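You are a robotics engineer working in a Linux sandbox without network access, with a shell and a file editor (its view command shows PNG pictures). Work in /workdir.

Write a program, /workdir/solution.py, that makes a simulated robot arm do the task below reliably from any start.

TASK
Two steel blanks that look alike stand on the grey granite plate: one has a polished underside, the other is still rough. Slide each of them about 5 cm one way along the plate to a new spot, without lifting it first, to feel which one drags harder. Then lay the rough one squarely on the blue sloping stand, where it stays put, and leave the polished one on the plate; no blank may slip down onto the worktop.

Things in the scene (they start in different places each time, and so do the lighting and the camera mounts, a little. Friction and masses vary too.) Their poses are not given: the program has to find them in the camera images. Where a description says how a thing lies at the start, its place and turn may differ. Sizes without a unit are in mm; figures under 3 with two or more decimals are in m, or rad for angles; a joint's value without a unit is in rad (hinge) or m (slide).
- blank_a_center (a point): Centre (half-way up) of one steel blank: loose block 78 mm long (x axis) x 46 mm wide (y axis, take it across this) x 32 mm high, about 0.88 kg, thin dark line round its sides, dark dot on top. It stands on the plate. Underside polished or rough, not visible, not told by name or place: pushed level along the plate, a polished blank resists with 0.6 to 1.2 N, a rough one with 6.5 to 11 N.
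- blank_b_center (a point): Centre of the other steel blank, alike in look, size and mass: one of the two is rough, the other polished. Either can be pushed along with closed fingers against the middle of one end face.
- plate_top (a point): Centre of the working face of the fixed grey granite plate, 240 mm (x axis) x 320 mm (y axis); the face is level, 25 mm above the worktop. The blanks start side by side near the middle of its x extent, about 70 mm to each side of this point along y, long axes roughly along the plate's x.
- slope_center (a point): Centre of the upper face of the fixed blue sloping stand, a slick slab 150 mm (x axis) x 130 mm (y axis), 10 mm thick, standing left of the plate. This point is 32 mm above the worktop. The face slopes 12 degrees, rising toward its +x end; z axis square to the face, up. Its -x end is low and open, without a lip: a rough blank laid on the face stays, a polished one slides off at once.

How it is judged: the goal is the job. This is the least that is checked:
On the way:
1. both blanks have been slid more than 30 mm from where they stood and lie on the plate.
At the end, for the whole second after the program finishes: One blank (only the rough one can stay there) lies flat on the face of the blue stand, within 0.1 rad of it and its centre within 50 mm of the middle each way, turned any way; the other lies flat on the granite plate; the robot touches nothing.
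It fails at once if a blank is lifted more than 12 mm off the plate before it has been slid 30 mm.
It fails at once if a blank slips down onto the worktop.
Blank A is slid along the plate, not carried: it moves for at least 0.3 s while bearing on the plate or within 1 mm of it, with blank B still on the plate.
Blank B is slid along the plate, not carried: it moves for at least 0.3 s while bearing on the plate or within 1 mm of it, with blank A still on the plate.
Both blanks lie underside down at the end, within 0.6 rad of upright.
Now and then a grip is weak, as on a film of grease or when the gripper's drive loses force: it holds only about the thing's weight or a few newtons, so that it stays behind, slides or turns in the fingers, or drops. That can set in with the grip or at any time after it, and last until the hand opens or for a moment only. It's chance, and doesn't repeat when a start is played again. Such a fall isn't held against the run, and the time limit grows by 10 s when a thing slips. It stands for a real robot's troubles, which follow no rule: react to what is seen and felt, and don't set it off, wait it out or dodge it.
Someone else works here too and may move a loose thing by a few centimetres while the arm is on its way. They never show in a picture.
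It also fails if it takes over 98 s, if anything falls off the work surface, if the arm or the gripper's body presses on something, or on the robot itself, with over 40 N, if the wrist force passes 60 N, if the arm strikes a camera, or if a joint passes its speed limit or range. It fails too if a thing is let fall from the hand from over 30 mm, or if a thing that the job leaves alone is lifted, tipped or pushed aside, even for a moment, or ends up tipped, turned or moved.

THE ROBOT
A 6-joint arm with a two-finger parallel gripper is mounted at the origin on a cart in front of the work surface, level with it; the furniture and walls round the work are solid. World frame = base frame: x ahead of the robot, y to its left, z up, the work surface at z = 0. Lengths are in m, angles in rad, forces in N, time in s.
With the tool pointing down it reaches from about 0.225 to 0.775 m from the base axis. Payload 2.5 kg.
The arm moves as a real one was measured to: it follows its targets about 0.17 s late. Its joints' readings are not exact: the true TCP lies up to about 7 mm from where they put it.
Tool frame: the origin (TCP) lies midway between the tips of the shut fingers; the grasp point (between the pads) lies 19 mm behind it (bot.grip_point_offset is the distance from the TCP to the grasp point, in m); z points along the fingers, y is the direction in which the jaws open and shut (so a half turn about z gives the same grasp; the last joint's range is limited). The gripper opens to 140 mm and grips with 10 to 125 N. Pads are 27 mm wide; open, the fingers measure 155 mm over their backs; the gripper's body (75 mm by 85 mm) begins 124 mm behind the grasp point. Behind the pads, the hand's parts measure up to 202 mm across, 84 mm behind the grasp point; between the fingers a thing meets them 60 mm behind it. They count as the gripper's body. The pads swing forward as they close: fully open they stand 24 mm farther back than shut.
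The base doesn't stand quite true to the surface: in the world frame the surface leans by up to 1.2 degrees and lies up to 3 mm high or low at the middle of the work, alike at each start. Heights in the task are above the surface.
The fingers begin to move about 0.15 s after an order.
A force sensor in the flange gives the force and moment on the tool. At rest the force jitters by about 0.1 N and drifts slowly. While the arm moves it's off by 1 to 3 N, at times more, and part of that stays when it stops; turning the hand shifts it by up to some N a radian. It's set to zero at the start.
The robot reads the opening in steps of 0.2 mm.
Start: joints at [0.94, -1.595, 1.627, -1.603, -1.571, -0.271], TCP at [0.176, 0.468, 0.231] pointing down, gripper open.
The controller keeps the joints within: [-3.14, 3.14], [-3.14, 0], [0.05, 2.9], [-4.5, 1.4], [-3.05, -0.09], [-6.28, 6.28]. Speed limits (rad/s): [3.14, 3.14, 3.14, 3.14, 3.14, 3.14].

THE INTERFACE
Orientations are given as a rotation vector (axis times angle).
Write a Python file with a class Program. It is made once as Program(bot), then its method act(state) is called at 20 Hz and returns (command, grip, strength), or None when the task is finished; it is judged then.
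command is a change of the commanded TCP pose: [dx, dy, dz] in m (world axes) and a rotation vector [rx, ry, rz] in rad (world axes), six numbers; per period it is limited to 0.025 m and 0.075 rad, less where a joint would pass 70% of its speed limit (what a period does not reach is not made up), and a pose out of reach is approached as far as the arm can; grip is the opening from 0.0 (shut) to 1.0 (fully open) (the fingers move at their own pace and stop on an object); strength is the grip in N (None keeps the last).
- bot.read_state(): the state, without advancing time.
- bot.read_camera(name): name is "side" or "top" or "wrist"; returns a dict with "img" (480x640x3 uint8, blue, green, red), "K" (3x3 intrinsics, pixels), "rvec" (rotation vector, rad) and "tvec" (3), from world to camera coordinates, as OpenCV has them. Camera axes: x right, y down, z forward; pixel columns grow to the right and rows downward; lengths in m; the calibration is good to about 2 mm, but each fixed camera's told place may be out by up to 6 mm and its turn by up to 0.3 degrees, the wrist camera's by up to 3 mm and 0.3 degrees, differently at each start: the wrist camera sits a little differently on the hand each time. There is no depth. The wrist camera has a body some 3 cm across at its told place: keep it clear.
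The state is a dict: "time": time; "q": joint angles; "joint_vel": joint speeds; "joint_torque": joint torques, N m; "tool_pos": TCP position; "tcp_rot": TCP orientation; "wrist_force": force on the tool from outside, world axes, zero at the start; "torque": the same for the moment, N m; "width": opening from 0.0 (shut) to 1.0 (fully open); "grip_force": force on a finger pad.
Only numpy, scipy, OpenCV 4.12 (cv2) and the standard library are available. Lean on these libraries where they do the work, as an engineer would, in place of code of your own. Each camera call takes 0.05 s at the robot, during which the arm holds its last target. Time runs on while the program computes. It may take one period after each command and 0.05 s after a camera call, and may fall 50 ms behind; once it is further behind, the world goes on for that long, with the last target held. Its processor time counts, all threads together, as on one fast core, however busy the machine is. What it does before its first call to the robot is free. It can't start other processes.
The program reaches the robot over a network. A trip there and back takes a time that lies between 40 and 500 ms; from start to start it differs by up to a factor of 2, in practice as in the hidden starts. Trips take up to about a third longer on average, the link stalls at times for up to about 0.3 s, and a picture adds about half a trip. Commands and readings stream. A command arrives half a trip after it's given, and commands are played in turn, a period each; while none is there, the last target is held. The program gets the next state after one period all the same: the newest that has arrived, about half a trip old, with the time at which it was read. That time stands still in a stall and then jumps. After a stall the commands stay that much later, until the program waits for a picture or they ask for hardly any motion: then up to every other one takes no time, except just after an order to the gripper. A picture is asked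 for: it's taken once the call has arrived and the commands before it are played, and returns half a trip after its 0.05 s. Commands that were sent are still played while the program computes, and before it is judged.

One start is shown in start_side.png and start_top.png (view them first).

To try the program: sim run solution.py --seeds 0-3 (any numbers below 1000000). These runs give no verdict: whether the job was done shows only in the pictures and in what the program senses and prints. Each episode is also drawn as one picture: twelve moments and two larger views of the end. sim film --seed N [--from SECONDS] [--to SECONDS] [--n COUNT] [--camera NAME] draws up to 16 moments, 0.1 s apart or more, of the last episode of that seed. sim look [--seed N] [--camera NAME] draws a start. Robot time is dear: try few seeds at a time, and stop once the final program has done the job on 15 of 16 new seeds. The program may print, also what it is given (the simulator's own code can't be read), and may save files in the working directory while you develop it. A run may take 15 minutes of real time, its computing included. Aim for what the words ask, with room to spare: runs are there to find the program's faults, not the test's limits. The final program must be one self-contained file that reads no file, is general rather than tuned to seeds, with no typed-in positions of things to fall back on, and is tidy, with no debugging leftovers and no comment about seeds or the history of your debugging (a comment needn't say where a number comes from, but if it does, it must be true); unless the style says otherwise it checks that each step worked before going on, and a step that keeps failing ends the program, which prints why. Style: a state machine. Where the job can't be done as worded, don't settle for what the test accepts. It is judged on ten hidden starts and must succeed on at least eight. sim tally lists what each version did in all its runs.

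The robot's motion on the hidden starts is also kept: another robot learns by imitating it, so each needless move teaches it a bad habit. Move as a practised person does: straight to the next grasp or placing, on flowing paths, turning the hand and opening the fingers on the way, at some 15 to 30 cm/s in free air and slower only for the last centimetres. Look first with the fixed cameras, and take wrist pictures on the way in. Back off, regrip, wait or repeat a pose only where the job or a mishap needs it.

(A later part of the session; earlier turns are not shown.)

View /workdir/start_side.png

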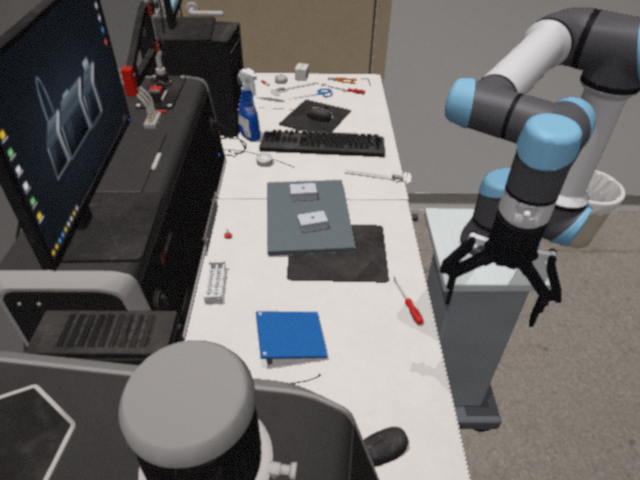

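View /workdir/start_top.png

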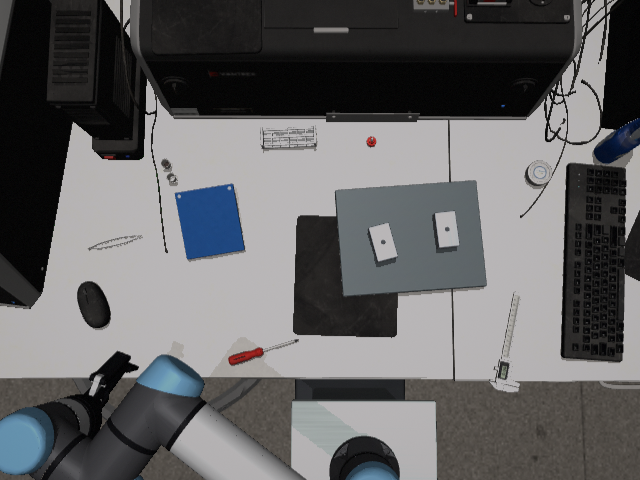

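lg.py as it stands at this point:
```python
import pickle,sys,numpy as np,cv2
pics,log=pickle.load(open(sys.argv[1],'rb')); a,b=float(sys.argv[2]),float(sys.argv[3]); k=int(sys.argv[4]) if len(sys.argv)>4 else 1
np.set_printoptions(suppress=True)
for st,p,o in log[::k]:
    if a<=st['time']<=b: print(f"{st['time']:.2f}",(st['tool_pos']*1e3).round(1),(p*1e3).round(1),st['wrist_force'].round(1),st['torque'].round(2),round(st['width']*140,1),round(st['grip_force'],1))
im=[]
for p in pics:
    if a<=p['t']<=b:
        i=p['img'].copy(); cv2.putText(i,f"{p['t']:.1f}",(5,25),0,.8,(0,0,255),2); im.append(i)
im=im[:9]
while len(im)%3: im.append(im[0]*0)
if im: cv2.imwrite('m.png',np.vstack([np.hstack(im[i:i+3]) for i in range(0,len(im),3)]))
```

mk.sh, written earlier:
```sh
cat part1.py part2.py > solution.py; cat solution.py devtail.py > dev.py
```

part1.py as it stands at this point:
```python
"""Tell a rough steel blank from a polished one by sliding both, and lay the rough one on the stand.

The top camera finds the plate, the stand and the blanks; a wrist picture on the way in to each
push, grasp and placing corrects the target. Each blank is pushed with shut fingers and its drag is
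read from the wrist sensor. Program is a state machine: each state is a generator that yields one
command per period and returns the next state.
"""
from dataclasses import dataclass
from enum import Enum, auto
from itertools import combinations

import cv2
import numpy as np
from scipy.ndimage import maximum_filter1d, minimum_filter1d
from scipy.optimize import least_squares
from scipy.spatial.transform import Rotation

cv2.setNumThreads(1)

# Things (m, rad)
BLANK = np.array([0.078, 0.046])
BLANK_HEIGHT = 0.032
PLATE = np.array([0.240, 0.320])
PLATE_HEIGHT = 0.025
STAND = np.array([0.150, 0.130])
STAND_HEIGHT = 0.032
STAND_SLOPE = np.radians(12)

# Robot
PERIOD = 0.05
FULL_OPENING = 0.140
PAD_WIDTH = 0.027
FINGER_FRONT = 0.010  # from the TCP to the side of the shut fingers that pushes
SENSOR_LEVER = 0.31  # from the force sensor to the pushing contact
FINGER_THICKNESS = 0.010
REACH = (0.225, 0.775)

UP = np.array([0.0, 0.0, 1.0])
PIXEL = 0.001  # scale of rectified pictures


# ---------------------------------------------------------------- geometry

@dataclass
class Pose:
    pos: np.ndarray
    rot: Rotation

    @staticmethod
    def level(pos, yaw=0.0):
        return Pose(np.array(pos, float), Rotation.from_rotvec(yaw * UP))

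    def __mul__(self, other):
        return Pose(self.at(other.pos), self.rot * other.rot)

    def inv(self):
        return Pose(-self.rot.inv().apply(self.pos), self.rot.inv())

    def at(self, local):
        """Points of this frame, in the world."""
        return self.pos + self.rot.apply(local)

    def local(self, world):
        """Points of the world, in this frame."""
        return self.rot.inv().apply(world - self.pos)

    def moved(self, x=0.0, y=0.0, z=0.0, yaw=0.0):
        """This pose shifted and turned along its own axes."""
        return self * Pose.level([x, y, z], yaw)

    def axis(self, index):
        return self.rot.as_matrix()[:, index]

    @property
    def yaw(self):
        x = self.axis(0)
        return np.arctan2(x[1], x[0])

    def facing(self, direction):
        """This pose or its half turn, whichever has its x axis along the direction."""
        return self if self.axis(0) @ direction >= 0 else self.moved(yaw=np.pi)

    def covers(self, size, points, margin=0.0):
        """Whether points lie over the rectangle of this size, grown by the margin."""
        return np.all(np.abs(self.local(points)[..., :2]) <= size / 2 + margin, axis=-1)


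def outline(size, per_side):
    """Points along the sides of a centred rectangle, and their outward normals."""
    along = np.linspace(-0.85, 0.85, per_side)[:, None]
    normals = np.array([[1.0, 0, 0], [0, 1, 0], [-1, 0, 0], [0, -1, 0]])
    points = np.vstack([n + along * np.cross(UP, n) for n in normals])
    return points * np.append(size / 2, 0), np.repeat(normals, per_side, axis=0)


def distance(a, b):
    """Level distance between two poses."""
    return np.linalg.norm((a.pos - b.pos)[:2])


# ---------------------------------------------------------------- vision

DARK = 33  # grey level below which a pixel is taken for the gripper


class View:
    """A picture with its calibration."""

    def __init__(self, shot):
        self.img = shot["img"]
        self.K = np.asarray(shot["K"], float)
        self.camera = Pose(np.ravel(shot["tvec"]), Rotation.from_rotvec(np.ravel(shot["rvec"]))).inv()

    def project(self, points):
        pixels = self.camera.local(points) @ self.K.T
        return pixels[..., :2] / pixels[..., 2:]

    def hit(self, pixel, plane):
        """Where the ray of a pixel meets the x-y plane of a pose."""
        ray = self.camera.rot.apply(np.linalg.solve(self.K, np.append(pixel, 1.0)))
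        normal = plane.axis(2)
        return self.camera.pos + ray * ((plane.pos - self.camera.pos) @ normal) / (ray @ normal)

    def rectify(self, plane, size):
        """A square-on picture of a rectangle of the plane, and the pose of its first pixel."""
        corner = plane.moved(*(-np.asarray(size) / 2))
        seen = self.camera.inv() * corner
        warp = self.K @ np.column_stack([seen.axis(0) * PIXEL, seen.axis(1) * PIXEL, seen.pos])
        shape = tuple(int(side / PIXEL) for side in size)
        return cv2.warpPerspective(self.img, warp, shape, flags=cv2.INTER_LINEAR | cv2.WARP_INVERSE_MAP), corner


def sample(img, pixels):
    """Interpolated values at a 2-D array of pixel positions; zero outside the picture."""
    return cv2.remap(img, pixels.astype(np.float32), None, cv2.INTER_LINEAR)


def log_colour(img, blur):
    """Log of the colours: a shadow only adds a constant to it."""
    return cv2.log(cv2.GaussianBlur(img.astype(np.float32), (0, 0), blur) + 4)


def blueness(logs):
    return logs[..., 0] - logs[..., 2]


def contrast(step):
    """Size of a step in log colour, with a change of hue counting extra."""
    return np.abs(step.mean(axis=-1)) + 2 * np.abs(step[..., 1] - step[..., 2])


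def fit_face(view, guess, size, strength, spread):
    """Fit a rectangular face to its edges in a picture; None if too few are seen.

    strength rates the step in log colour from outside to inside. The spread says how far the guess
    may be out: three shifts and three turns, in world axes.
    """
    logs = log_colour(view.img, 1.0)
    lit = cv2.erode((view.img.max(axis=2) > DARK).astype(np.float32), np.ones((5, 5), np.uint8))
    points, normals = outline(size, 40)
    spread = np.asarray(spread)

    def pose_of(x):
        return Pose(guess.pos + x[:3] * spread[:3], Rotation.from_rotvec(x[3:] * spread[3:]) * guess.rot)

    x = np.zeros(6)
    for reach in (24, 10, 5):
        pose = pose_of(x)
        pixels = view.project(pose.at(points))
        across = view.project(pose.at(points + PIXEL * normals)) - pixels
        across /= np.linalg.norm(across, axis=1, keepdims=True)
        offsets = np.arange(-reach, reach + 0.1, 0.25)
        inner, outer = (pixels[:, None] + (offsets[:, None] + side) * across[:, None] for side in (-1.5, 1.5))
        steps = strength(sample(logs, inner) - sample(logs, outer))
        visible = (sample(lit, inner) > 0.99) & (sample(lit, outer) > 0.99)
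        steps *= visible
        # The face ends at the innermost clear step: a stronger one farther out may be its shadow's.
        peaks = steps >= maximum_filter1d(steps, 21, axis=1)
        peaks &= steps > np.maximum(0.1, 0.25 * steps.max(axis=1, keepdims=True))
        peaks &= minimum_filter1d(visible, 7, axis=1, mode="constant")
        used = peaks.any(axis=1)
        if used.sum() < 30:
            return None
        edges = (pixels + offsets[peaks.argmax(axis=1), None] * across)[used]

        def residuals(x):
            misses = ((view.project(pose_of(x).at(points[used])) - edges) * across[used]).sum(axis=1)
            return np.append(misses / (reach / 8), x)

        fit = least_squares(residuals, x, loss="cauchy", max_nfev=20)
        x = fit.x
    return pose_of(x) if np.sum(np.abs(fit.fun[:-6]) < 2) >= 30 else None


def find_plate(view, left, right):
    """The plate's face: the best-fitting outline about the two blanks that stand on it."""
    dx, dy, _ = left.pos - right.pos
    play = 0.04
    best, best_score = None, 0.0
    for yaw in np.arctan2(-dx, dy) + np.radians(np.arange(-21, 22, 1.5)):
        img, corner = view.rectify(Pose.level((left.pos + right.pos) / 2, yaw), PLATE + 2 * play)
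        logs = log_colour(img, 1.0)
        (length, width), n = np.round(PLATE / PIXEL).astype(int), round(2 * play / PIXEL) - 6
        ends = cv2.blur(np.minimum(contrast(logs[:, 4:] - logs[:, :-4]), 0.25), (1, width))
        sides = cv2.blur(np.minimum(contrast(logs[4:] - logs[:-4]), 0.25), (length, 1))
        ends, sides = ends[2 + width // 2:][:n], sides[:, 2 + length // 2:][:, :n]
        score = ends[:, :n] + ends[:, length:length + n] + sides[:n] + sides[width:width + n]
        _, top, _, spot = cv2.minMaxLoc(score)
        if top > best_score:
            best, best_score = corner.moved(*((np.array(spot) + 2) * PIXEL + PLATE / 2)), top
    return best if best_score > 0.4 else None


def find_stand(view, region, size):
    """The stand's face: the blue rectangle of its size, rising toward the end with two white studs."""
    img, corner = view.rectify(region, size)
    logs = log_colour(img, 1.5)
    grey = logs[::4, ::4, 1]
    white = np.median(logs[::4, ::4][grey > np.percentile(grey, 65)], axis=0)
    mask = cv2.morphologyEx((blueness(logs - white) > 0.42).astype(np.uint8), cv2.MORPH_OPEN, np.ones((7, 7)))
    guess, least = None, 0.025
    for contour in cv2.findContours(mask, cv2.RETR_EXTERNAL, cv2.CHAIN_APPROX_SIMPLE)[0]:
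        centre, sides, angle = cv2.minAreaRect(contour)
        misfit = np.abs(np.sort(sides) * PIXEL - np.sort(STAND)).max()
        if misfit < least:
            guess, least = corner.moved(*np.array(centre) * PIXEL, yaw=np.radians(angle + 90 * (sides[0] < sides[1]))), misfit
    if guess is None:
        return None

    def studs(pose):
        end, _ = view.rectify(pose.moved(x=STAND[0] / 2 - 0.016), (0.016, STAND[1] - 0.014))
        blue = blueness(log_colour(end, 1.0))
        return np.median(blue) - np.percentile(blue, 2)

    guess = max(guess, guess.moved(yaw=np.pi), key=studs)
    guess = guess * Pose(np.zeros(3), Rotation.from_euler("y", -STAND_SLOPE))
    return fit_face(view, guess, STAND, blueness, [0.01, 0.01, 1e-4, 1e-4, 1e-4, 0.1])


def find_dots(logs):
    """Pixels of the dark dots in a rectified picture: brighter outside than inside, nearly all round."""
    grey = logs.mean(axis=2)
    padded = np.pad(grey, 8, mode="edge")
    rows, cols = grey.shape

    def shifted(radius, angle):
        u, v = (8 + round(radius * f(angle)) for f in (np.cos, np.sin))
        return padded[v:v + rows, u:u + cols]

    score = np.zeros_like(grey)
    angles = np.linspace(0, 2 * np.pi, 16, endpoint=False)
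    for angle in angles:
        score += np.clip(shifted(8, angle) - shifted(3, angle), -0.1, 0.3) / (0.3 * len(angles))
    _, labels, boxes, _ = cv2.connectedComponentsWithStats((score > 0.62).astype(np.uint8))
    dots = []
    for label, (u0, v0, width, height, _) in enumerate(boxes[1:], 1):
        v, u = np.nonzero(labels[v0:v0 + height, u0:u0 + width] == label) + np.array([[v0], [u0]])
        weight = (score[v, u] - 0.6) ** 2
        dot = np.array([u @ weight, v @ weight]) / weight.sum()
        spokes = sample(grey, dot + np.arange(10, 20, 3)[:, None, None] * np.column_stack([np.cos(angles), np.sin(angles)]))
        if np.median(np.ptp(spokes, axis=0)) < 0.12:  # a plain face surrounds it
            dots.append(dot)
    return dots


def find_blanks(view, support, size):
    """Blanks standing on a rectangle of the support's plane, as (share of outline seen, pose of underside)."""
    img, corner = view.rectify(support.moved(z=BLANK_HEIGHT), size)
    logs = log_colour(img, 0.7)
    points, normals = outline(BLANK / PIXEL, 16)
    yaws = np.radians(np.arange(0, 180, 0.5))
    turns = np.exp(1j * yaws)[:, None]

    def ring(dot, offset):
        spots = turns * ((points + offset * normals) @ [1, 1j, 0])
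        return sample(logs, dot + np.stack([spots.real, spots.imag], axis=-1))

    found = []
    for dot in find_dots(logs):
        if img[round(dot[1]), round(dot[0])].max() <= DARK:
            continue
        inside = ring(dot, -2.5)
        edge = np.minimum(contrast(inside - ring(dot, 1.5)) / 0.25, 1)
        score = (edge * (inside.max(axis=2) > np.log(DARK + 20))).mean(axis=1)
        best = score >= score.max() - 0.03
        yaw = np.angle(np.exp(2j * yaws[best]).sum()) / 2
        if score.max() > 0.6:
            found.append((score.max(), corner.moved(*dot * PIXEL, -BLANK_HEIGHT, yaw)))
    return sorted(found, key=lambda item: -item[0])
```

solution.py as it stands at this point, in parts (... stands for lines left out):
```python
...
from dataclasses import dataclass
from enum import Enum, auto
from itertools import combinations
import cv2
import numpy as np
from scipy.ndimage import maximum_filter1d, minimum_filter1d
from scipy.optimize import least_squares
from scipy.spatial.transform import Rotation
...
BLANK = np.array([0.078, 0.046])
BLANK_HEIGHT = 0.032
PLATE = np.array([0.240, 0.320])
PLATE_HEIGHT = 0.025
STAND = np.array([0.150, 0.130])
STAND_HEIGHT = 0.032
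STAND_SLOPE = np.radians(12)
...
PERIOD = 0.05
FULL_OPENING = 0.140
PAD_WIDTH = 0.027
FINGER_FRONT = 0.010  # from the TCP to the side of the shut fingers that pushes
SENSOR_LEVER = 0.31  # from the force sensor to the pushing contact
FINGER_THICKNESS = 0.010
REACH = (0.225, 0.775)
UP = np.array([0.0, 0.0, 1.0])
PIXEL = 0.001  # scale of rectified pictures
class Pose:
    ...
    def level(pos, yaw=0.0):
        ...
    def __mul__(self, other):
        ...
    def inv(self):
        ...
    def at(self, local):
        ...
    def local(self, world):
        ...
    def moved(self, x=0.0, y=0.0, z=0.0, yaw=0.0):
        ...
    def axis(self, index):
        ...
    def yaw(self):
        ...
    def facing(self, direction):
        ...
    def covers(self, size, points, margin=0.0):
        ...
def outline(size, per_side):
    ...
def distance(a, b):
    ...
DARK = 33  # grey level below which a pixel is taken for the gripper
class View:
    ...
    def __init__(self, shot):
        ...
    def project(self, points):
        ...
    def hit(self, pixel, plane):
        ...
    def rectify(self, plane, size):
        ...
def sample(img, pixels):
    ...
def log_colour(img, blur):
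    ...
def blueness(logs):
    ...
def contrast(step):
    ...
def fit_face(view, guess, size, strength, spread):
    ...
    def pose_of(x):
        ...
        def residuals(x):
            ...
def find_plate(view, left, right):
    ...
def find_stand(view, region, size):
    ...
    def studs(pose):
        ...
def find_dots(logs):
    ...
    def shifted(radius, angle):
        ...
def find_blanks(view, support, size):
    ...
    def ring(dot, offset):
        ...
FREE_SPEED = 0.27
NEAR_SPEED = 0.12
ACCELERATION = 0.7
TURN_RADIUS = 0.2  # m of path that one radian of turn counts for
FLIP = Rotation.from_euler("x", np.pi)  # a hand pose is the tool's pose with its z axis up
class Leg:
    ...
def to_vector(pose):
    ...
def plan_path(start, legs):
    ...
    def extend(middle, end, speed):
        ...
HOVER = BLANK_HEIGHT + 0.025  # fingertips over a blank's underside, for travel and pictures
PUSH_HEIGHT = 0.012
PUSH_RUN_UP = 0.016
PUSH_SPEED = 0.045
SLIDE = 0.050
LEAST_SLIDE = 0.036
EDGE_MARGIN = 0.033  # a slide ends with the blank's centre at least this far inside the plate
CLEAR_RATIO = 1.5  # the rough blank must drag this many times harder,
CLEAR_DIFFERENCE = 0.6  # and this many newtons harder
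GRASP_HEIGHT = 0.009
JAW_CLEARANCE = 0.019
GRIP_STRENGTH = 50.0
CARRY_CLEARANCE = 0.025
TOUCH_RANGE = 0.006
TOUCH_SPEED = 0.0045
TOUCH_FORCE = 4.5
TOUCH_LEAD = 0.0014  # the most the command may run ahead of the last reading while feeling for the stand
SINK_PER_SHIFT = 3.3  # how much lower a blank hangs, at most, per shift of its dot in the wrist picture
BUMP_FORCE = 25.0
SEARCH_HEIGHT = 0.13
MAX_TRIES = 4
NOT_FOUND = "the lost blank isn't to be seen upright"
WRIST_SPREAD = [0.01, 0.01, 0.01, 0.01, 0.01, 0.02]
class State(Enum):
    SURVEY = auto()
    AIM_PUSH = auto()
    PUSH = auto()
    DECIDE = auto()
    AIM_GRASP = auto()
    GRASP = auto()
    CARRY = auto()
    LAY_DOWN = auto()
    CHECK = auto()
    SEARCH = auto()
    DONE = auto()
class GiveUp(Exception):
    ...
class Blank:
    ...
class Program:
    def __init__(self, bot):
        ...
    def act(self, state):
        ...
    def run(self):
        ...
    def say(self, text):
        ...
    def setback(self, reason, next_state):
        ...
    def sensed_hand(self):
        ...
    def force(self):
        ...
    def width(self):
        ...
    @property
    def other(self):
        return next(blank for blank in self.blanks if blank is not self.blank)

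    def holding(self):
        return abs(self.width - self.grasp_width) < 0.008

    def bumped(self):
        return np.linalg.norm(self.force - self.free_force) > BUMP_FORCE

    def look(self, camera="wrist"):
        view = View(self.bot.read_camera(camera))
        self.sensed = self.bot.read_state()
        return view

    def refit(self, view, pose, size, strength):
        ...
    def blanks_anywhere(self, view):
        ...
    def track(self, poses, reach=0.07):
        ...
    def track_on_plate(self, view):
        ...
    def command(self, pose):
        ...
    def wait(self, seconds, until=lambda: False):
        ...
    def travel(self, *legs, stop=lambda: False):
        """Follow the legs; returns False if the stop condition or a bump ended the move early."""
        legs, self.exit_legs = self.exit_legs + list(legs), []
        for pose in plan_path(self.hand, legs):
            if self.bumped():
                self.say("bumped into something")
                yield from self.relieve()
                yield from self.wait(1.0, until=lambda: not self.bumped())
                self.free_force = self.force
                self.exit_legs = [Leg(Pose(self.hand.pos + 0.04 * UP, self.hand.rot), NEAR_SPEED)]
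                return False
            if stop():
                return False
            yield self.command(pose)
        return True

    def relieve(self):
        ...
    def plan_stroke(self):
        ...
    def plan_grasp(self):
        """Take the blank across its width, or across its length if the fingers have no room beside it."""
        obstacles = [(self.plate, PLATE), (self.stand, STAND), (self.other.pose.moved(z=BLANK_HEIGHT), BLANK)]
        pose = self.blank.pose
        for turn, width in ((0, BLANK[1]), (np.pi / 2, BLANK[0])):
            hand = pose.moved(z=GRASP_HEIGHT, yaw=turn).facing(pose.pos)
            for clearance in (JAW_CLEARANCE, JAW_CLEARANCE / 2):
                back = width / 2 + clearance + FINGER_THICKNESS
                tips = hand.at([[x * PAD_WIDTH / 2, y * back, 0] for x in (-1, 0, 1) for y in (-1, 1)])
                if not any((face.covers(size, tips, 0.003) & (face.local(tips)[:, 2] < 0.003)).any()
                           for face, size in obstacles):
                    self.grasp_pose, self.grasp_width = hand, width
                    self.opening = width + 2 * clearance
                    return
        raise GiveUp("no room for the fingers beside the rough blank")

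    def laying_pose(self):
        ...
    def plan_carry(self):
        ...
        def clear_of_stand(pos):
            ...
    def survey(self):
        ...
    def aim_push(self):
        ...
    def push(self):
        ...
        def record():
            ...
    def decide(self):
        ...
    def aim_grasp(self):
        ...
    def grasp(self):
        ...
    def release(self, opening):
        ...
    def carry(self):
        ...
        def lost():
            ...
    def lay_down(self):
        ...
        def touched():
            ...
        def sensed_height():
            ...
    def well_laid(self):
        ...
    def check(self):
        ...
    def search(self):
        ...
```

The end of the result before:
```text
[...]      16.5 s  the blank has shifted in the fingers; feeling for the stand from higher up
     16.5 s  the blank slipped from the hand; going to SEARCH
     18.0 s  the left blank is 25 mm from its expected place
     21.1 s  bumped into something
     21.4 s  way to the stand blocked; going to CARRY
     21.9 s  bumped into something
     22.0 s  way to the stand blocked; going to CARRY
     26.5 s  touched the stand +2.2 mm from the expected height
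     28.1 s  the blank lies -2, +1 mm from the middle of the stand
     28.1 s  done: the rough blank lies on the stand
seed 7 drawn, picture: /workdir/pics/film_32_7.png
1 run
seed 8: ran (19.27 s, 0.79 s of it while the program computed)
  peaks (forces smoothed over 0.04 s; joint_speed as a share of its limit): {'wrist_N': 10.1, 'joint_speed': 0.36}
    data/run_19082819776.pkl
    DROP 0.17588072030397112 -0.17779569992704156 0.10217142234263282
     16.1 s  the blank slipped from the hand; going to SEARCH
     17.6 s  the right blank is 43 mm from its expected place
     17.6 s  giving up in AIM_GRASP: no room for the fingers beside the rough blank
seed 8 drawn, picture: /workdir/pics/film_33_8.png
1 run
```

```bash
cd /workdir; python3 - <<'E'
import pickle,cv2,numpy as np
rows=[]
for f,t in [('19039888814',17),('19058715710',16),('19082819776',13)]:
    pics,log=pickle.load(open(f'data/run_{f}.pkl','rb'))
    k=[p['img'] for p in pics if p['t']>t][:4]
    k+= [k[0]*0]*(4-len(k))
    rows.append(np.hstack(k))
cv2.imwrite('m2.png',cv2.resize(np.vstack(rows),None,fx=.78,fy=.78,interpolation=3))
E
python3 lg.py data/run_19058715710.pkl 19.5 23 2
```

View /workdir/m2.png

```text
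19.68 [370.2 235.2  79.1] [377.1 238.7  77.5] [-0.6 -0.7  0.3] [-0.1   0.4  -0.02] 84.0 0.0
19.76 [370.2 235.2  79. ] [387.2 243.8  74.4] [-0.3 -1.3  0.4] [-0.1  0.4 -0. ] 84.0 0.0
19.87 [370.2 235.1  79. ] [394.4 247.1  65.7] [-0.3 -1.2  0.3] [-0.11  0.4  -0.02] 84.0 0.0
19.98 [370.6 235.4  78.9] [397.2 247.8  54.1] [-0.7 -1.5  0.3] [-0.13  0.44 -0.01] 84.0 0.0
20.07 [373.3 236.7  78.4] [399.5 248.2  43.4] [-0.6 -1.7  0.9] [-0.16  0.48 -0.02] 84.0 0.0
20.17 [379.3 239.8  77. ] [400.7 248.5  37.7] [-0.1 -1.4  1.4] [-0.13  0.4  -0.01] 84.0 0.0
20.27 [387.3 243.7  72.7] [400.9 248.5  36.8] [ 0.1 -0.8  1.3] [-0.09  0.33 -0.02] 84.0 0.0
20.38 [393.6 246.4  63.3] [400.9 248.5  36.8] [-0.1 -1.3  0.6] [-0.09  0.35 -0.02] 84.0 0.0
20.44 [396.  247.2  56.3] [400.9 248.5  36.8] [-0.5 -1.4  0.4] [-0.09  0.35 -0.  ] 84.0 0.0
20.57 [399.  248.   44.7] [400.9 248.5  37.7] [-0.4 -1.9 -0. ] [-0.11  0.37 -0.01] 84.0 0.0
21.13 [401.2 248.1  37.5] [401.2 248.1  37.5] [-11.5 -10.   20.8] [-2.32  2.94 -0.26] 44.1 48.1
21.23 [401.2 248.1  37.5] [401.2 248.1  37.5] [-11.4 -10.4  20.8] [-2.32  2.96 -0.26] 44.1 48.1
21.33 [401.2 248.1  37.5] [401.2 248.1  37.5] [-11.5 -10.4  21. ] [-2.32  2.98 -0.27] 44.1 48.2
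21.44 [400.9 248.1  37.8] [401.2 248.1  40.9] [ 0.7 -1.4 -7.3] [-0.23  0.66 -0.03] 43.9 49.8
21.53 [400.4 248.2  37.6] [401.2 248.1  50.7] [-4.9 -2.3  0.6] [-0.26  1.87  0.02] 43.9 50.6
21.62 [400.5 248.2  37.5] [401.2 248.1  62.4] [-11.   -3.2  10. ] [-0.52  3.23  0.04] 43.9 51.6
21.70 [400.6 248.2  37.5] [401.2 248.1  71.5] [-12.   -4.1  12.3] [-0.56  3.5   0.04] 43.9 51.7
21.82 [400.4 248.   37.9] [401.2 248.1  73.9] [ 0.1 -1.9 -8.9] [-0.35  1.03 -0.03] 43.9 49.9
21.94 [400.1 247.8  42.4] [400.5 247.9  50.5] [ -0.4  -1.4 -10.3] [-0.31  1.05 -0.03] 43.9 49.9
22.04 [400.3 247.9  51.2] [400.2 247.8  39.7] [-0.3 -2.1 -8.6] [-0.29  1.   -0.02] 43.9 49.9
22.13 [400.5 247.9  60.6] [400.2 247.8  46.4] [-0.2 -1.9 -8.4] [-0.29  0.97 -0.02] 43.9 49.9
22.22 [400.6 248.   67.3] [400.2 247.8  58. ] [-0.3 -1.  -7. ] [-0.26  0.91 -0.02] 43.9 49.9
22.33 [401.  248.1  65.8] [400.2 247.8  69.1] [ 0.2 -1.6 -4.6] [-0.23  0.77 -0.02] 43.9 50.0
22.44 [399.9 247.8  50. ] [400.2 247.8  74.7] [  0.3  -2.  -10.9] [-0.33  1.17 -0.02] 43.9 50.0
22.53 [399.1 247.5  44. ] [400.2 247.8  73.1] [ -0.5  -1.6 -10.6] [-0.29  1.06 -0.02] 43.9 50.0
22.64 [399.1 247.5  48. ] [400.2 248.5  65.9] [ 0.3 -1.4 -9.7] [-0.29  1.02 -0.01] 43.9 50.0
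22.72 [399.3 247.6  54.7] [400.1 252.5  63.5] [-0.2 -1.9 -9.2] [-0.29  0.99 -0.03] 43.9 50.0
22.82 [399.6 247.7  64.4] [400.  259.3  63.5] [-0.2 -1.2 -7.6] [-0.27  0.94 -0.02] 43.9 50.0
22.93 [399.7 247.7  71.1] [399.9 267.   63.5] [-0.4 -2.  -7.1] [-0.29  0.93 -0.02] 43.9 50.0
```

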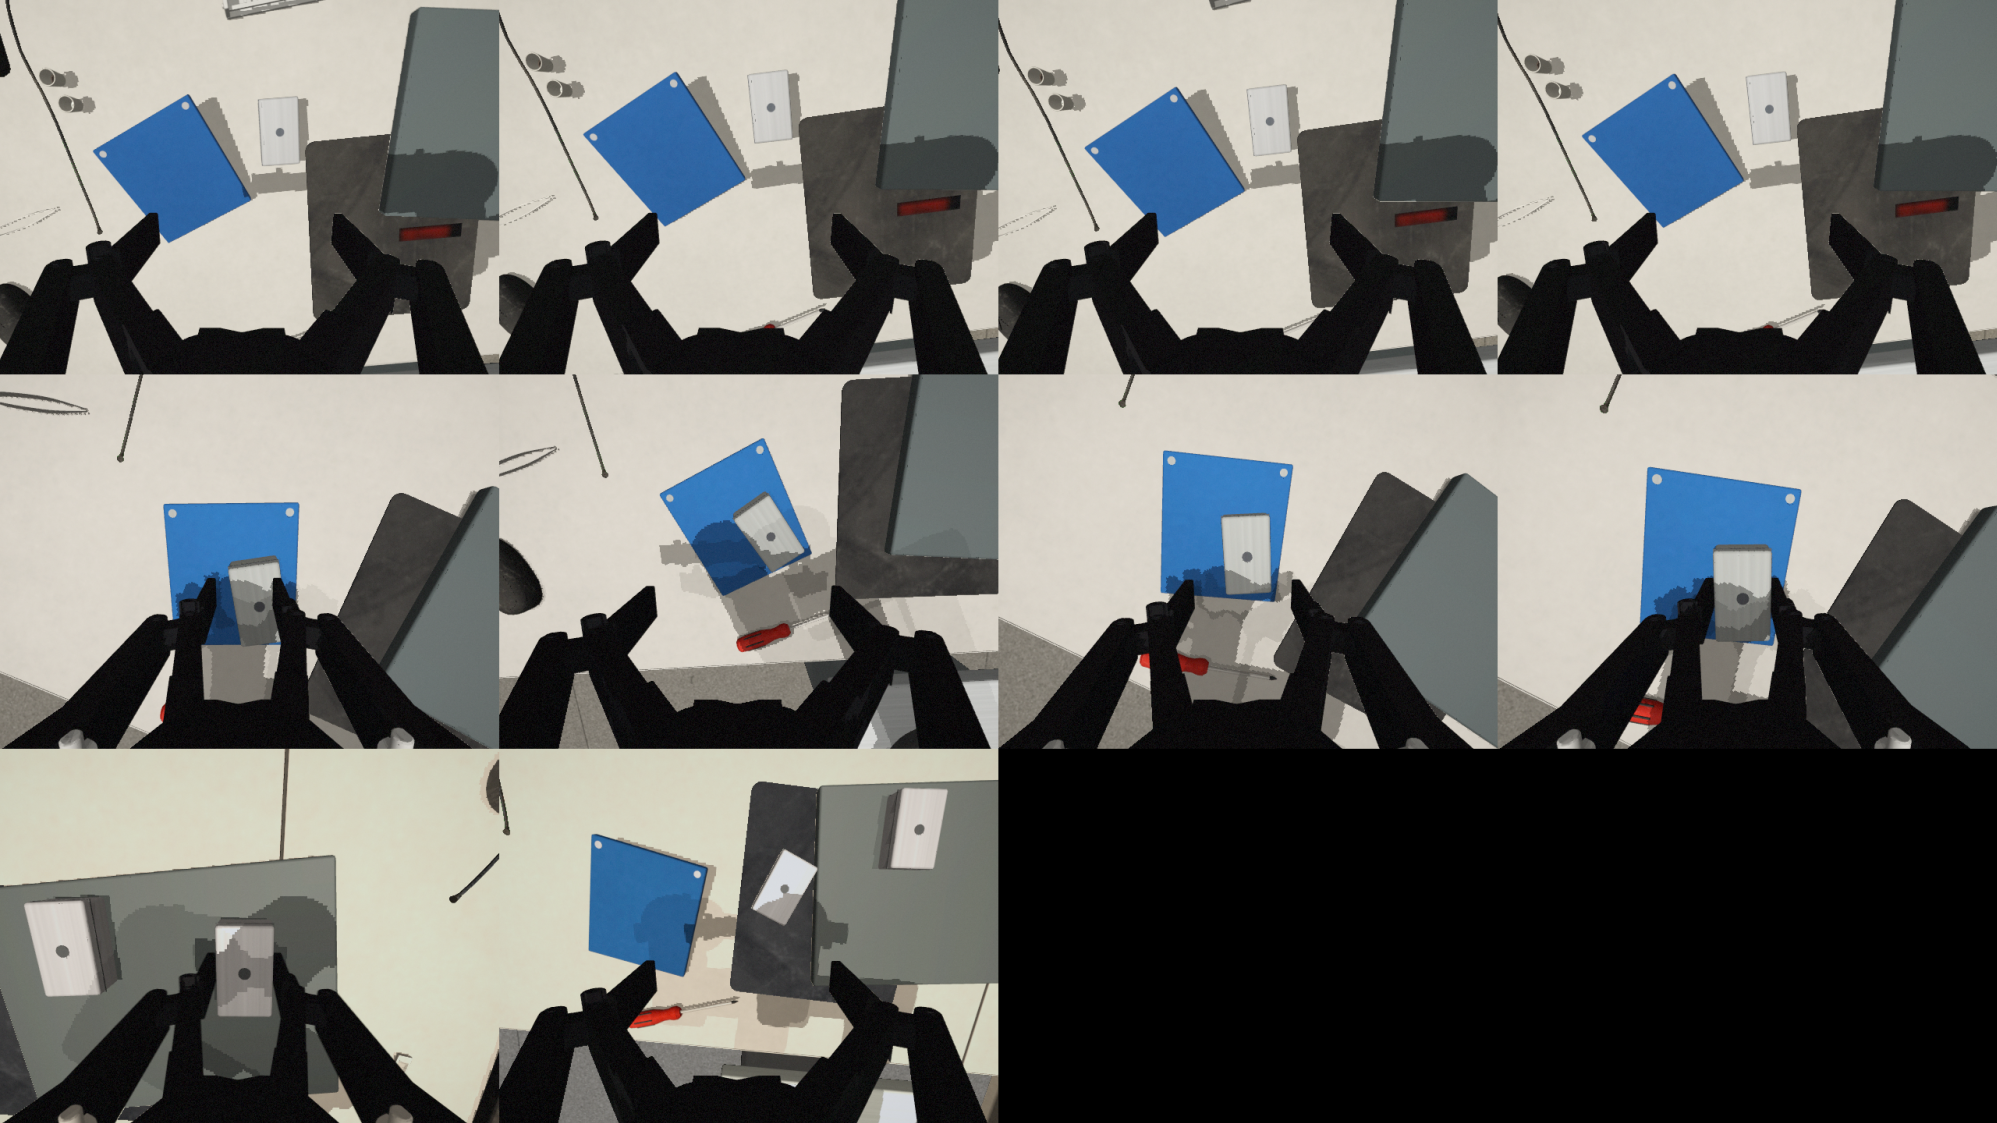

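```bash
cd /workdir; python3 - <<'E'
s=open('part1.py').read()
def rep(a,b):
    global s
    assert a in s,a
    s=s.replace(a,b)
a=s.index("        inside = ring(dot, -2.5)"); b=s.index("        best = score >=")
s=s[:a]+'''        inside = ring(dot, -2.5)
        edge = np.maximum(clarity(inside - ring(dot, 0.0)), clarity(inside - ring(dot, 1.5)))
        edge *= inside.max(axis=2) > np.log(DARK + 20)
        score = (edge - 0.5 * clarity(inside - ring(dot, -6.0))).mean(axis=1)
'''+s[b:]
rep('''    found = []
    for dot in find_dots''','''    def clarity(step):
        """From 0 to 1, and well up already for the faint edge of steel against the white worktop."""
        return np.interp(contrast(step), [0.015, 0.08, 0.25], [0, 0.75, 1])

    found = []
    for dot in find_dots''')
rep("score.max() > 0.6:","score.max() > 0.3:")
rep("as (share of outline seen, pose of underside)","best first, as (score, pose of underside)")
open('part1.py','w').write(s)
s=open('part2.py').read()
a=s.index("        for turn, width in ((0, BLANK[1])"); b=s.index("        raise GiveUp(\"no room")
s=s[:a]+'''        across = [(0, BLANK[1], shift) for shift in (0, -0.02, 0.02)]
        lengthwise = [(np.pi / 2, BLANK[0], shift) for shift in (0, -0.01, 0.01)]
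        for (turn, width, shift), clearance in product(across + lengthwise, (JAW_CLEARANCE, JAW_CLEARANCE / 2)):
            hand = pose.moved(z=GRASP_HEIGHT, yaw=turn).facing(pose.pos).moved(x=shift)
            back = width / 2 + clearance + FINGER_THICKNESS
            tips = hand.at([[x * PAD_WIDTH / 2, y, 0] for x in (-1, 0, 1) for y in (-back, back)])
            if not any((face.covers(size, tips, 0.003) & (face.local(tips)[:, 2] < 0.003)).any()
                       for face, size in obstacles):
                self.grasp_pose, self.grasp_width = hand, width
                self.opening = width + 2 * clearance
                return
'''+s[b:]
rep('''"""Take the blank across its width, or across its length if the fingers have no room beside it."""''','''"""Take the blank across its middle; off centre or lengthwise only if the fingers lack room there."""''')
rep('''    def bumped(self):
        return np.linalg.norm(self.force - self.free_force) > BUMP_FORCE
''','''    def load(self):
        return np.linalg.norm(self.force - self.free_force)
''')
rep("        for pose in plan_path(self.hand, legs):\n            if self.bumped():","        limit = max(BUMP_FORCE, self.load() + BUMP_FORCE / 2)  # closing the fingers leaves a load\n        for pose in plan_path(self.hand, legs):\n            if self.load() > limit:")
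rep("""until=lambda: not self.bumped())
                self.free_force = self.force
""","""until=lambda: self.load() < limit)
""")
open('part2.py','w').write(s)
E
sed -i 's/import combinations/import combinations, product/' part1.py; sh mk.sh
cat > t7.py <<'E'
from solution import *
import pickle,glob
P=lambda x:Pose(x[0],Rotation.from_rotvec(x[1]))
class F(Program):
    def __init__(s): pass
import solution
crops=[]
for f in sorted(glob.glob('data/run*')):
    pics,log=pickle.load(open(f,'rb'))
    if f[9:16] in('2180880','2181670'): continue
    for i,p in enumerate(pics):
        if p['name']!='wrist': continue
        q=pics[min(i+1,len(pics)-1)]; pl,st=P(q['plate']),P(q['stand']); v=View(p)
        w=pl.moved(z=-.025); w=Pose(v.hit(v.K[:2,2],w),w.rot)
        fo=find_blanks(v,pl,PLATE)+find_blanks(v,st,STAND)+[(s,x) for s,x in find_blanks(v,w,(.4,.5)) if not pl.covers(PLATE,x.pos) and not st.covers(STAND,x.pos)]
        for s,x in fo:
            u=v.project(x.moved(z=.032).pos); im=v.img.copy()
            c=v.project(x.at(np.array([[1,1,1],[-1,1,1],[-1,-1,1],[1,-1,1]])*[.039,.023,.032])); cv2.polylines(im,[c.astype(np.int32)],True,(0,0,255))
            crops.append((s,cv2.getRectSubPix(im,(150,150),tuple(map(float,u)))))
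sc=np.array([s for s,_ in crops]); print(np.histogram(sc,np.arange(.3,1.05,.05)))
crops.sort(key=lambda c:-c[0]); crops=[c for c in crops if c[0]<.75][:96]
for s,c in crops: cv2.putText(c,f'{s:.2f}',(2,14),0,.5,(0,255,0),2)
im=[c for _,c in crops]; im+=[im[0]*0]*(-len(im)%12)
cv2.imwrite('m.png',np.vstack([np.hstack(im[i:i+12]) for i in range(0,len(im),12)]))
E
python3 t7.py;
```

View /workdir/m.png

```text
(array([156,  66,  43,  11,   2,   2,   2,   0,   7,  10,  18, 117,  99,
        44]), array([0.3 , 0.35, 0.4 , 0.45, 0.5 , 0.55, 0.6 , 0.65, 0.7 , 0.75, 0.8 ,
       0.85, 0.9 , 0.95, 1.  ]))
```

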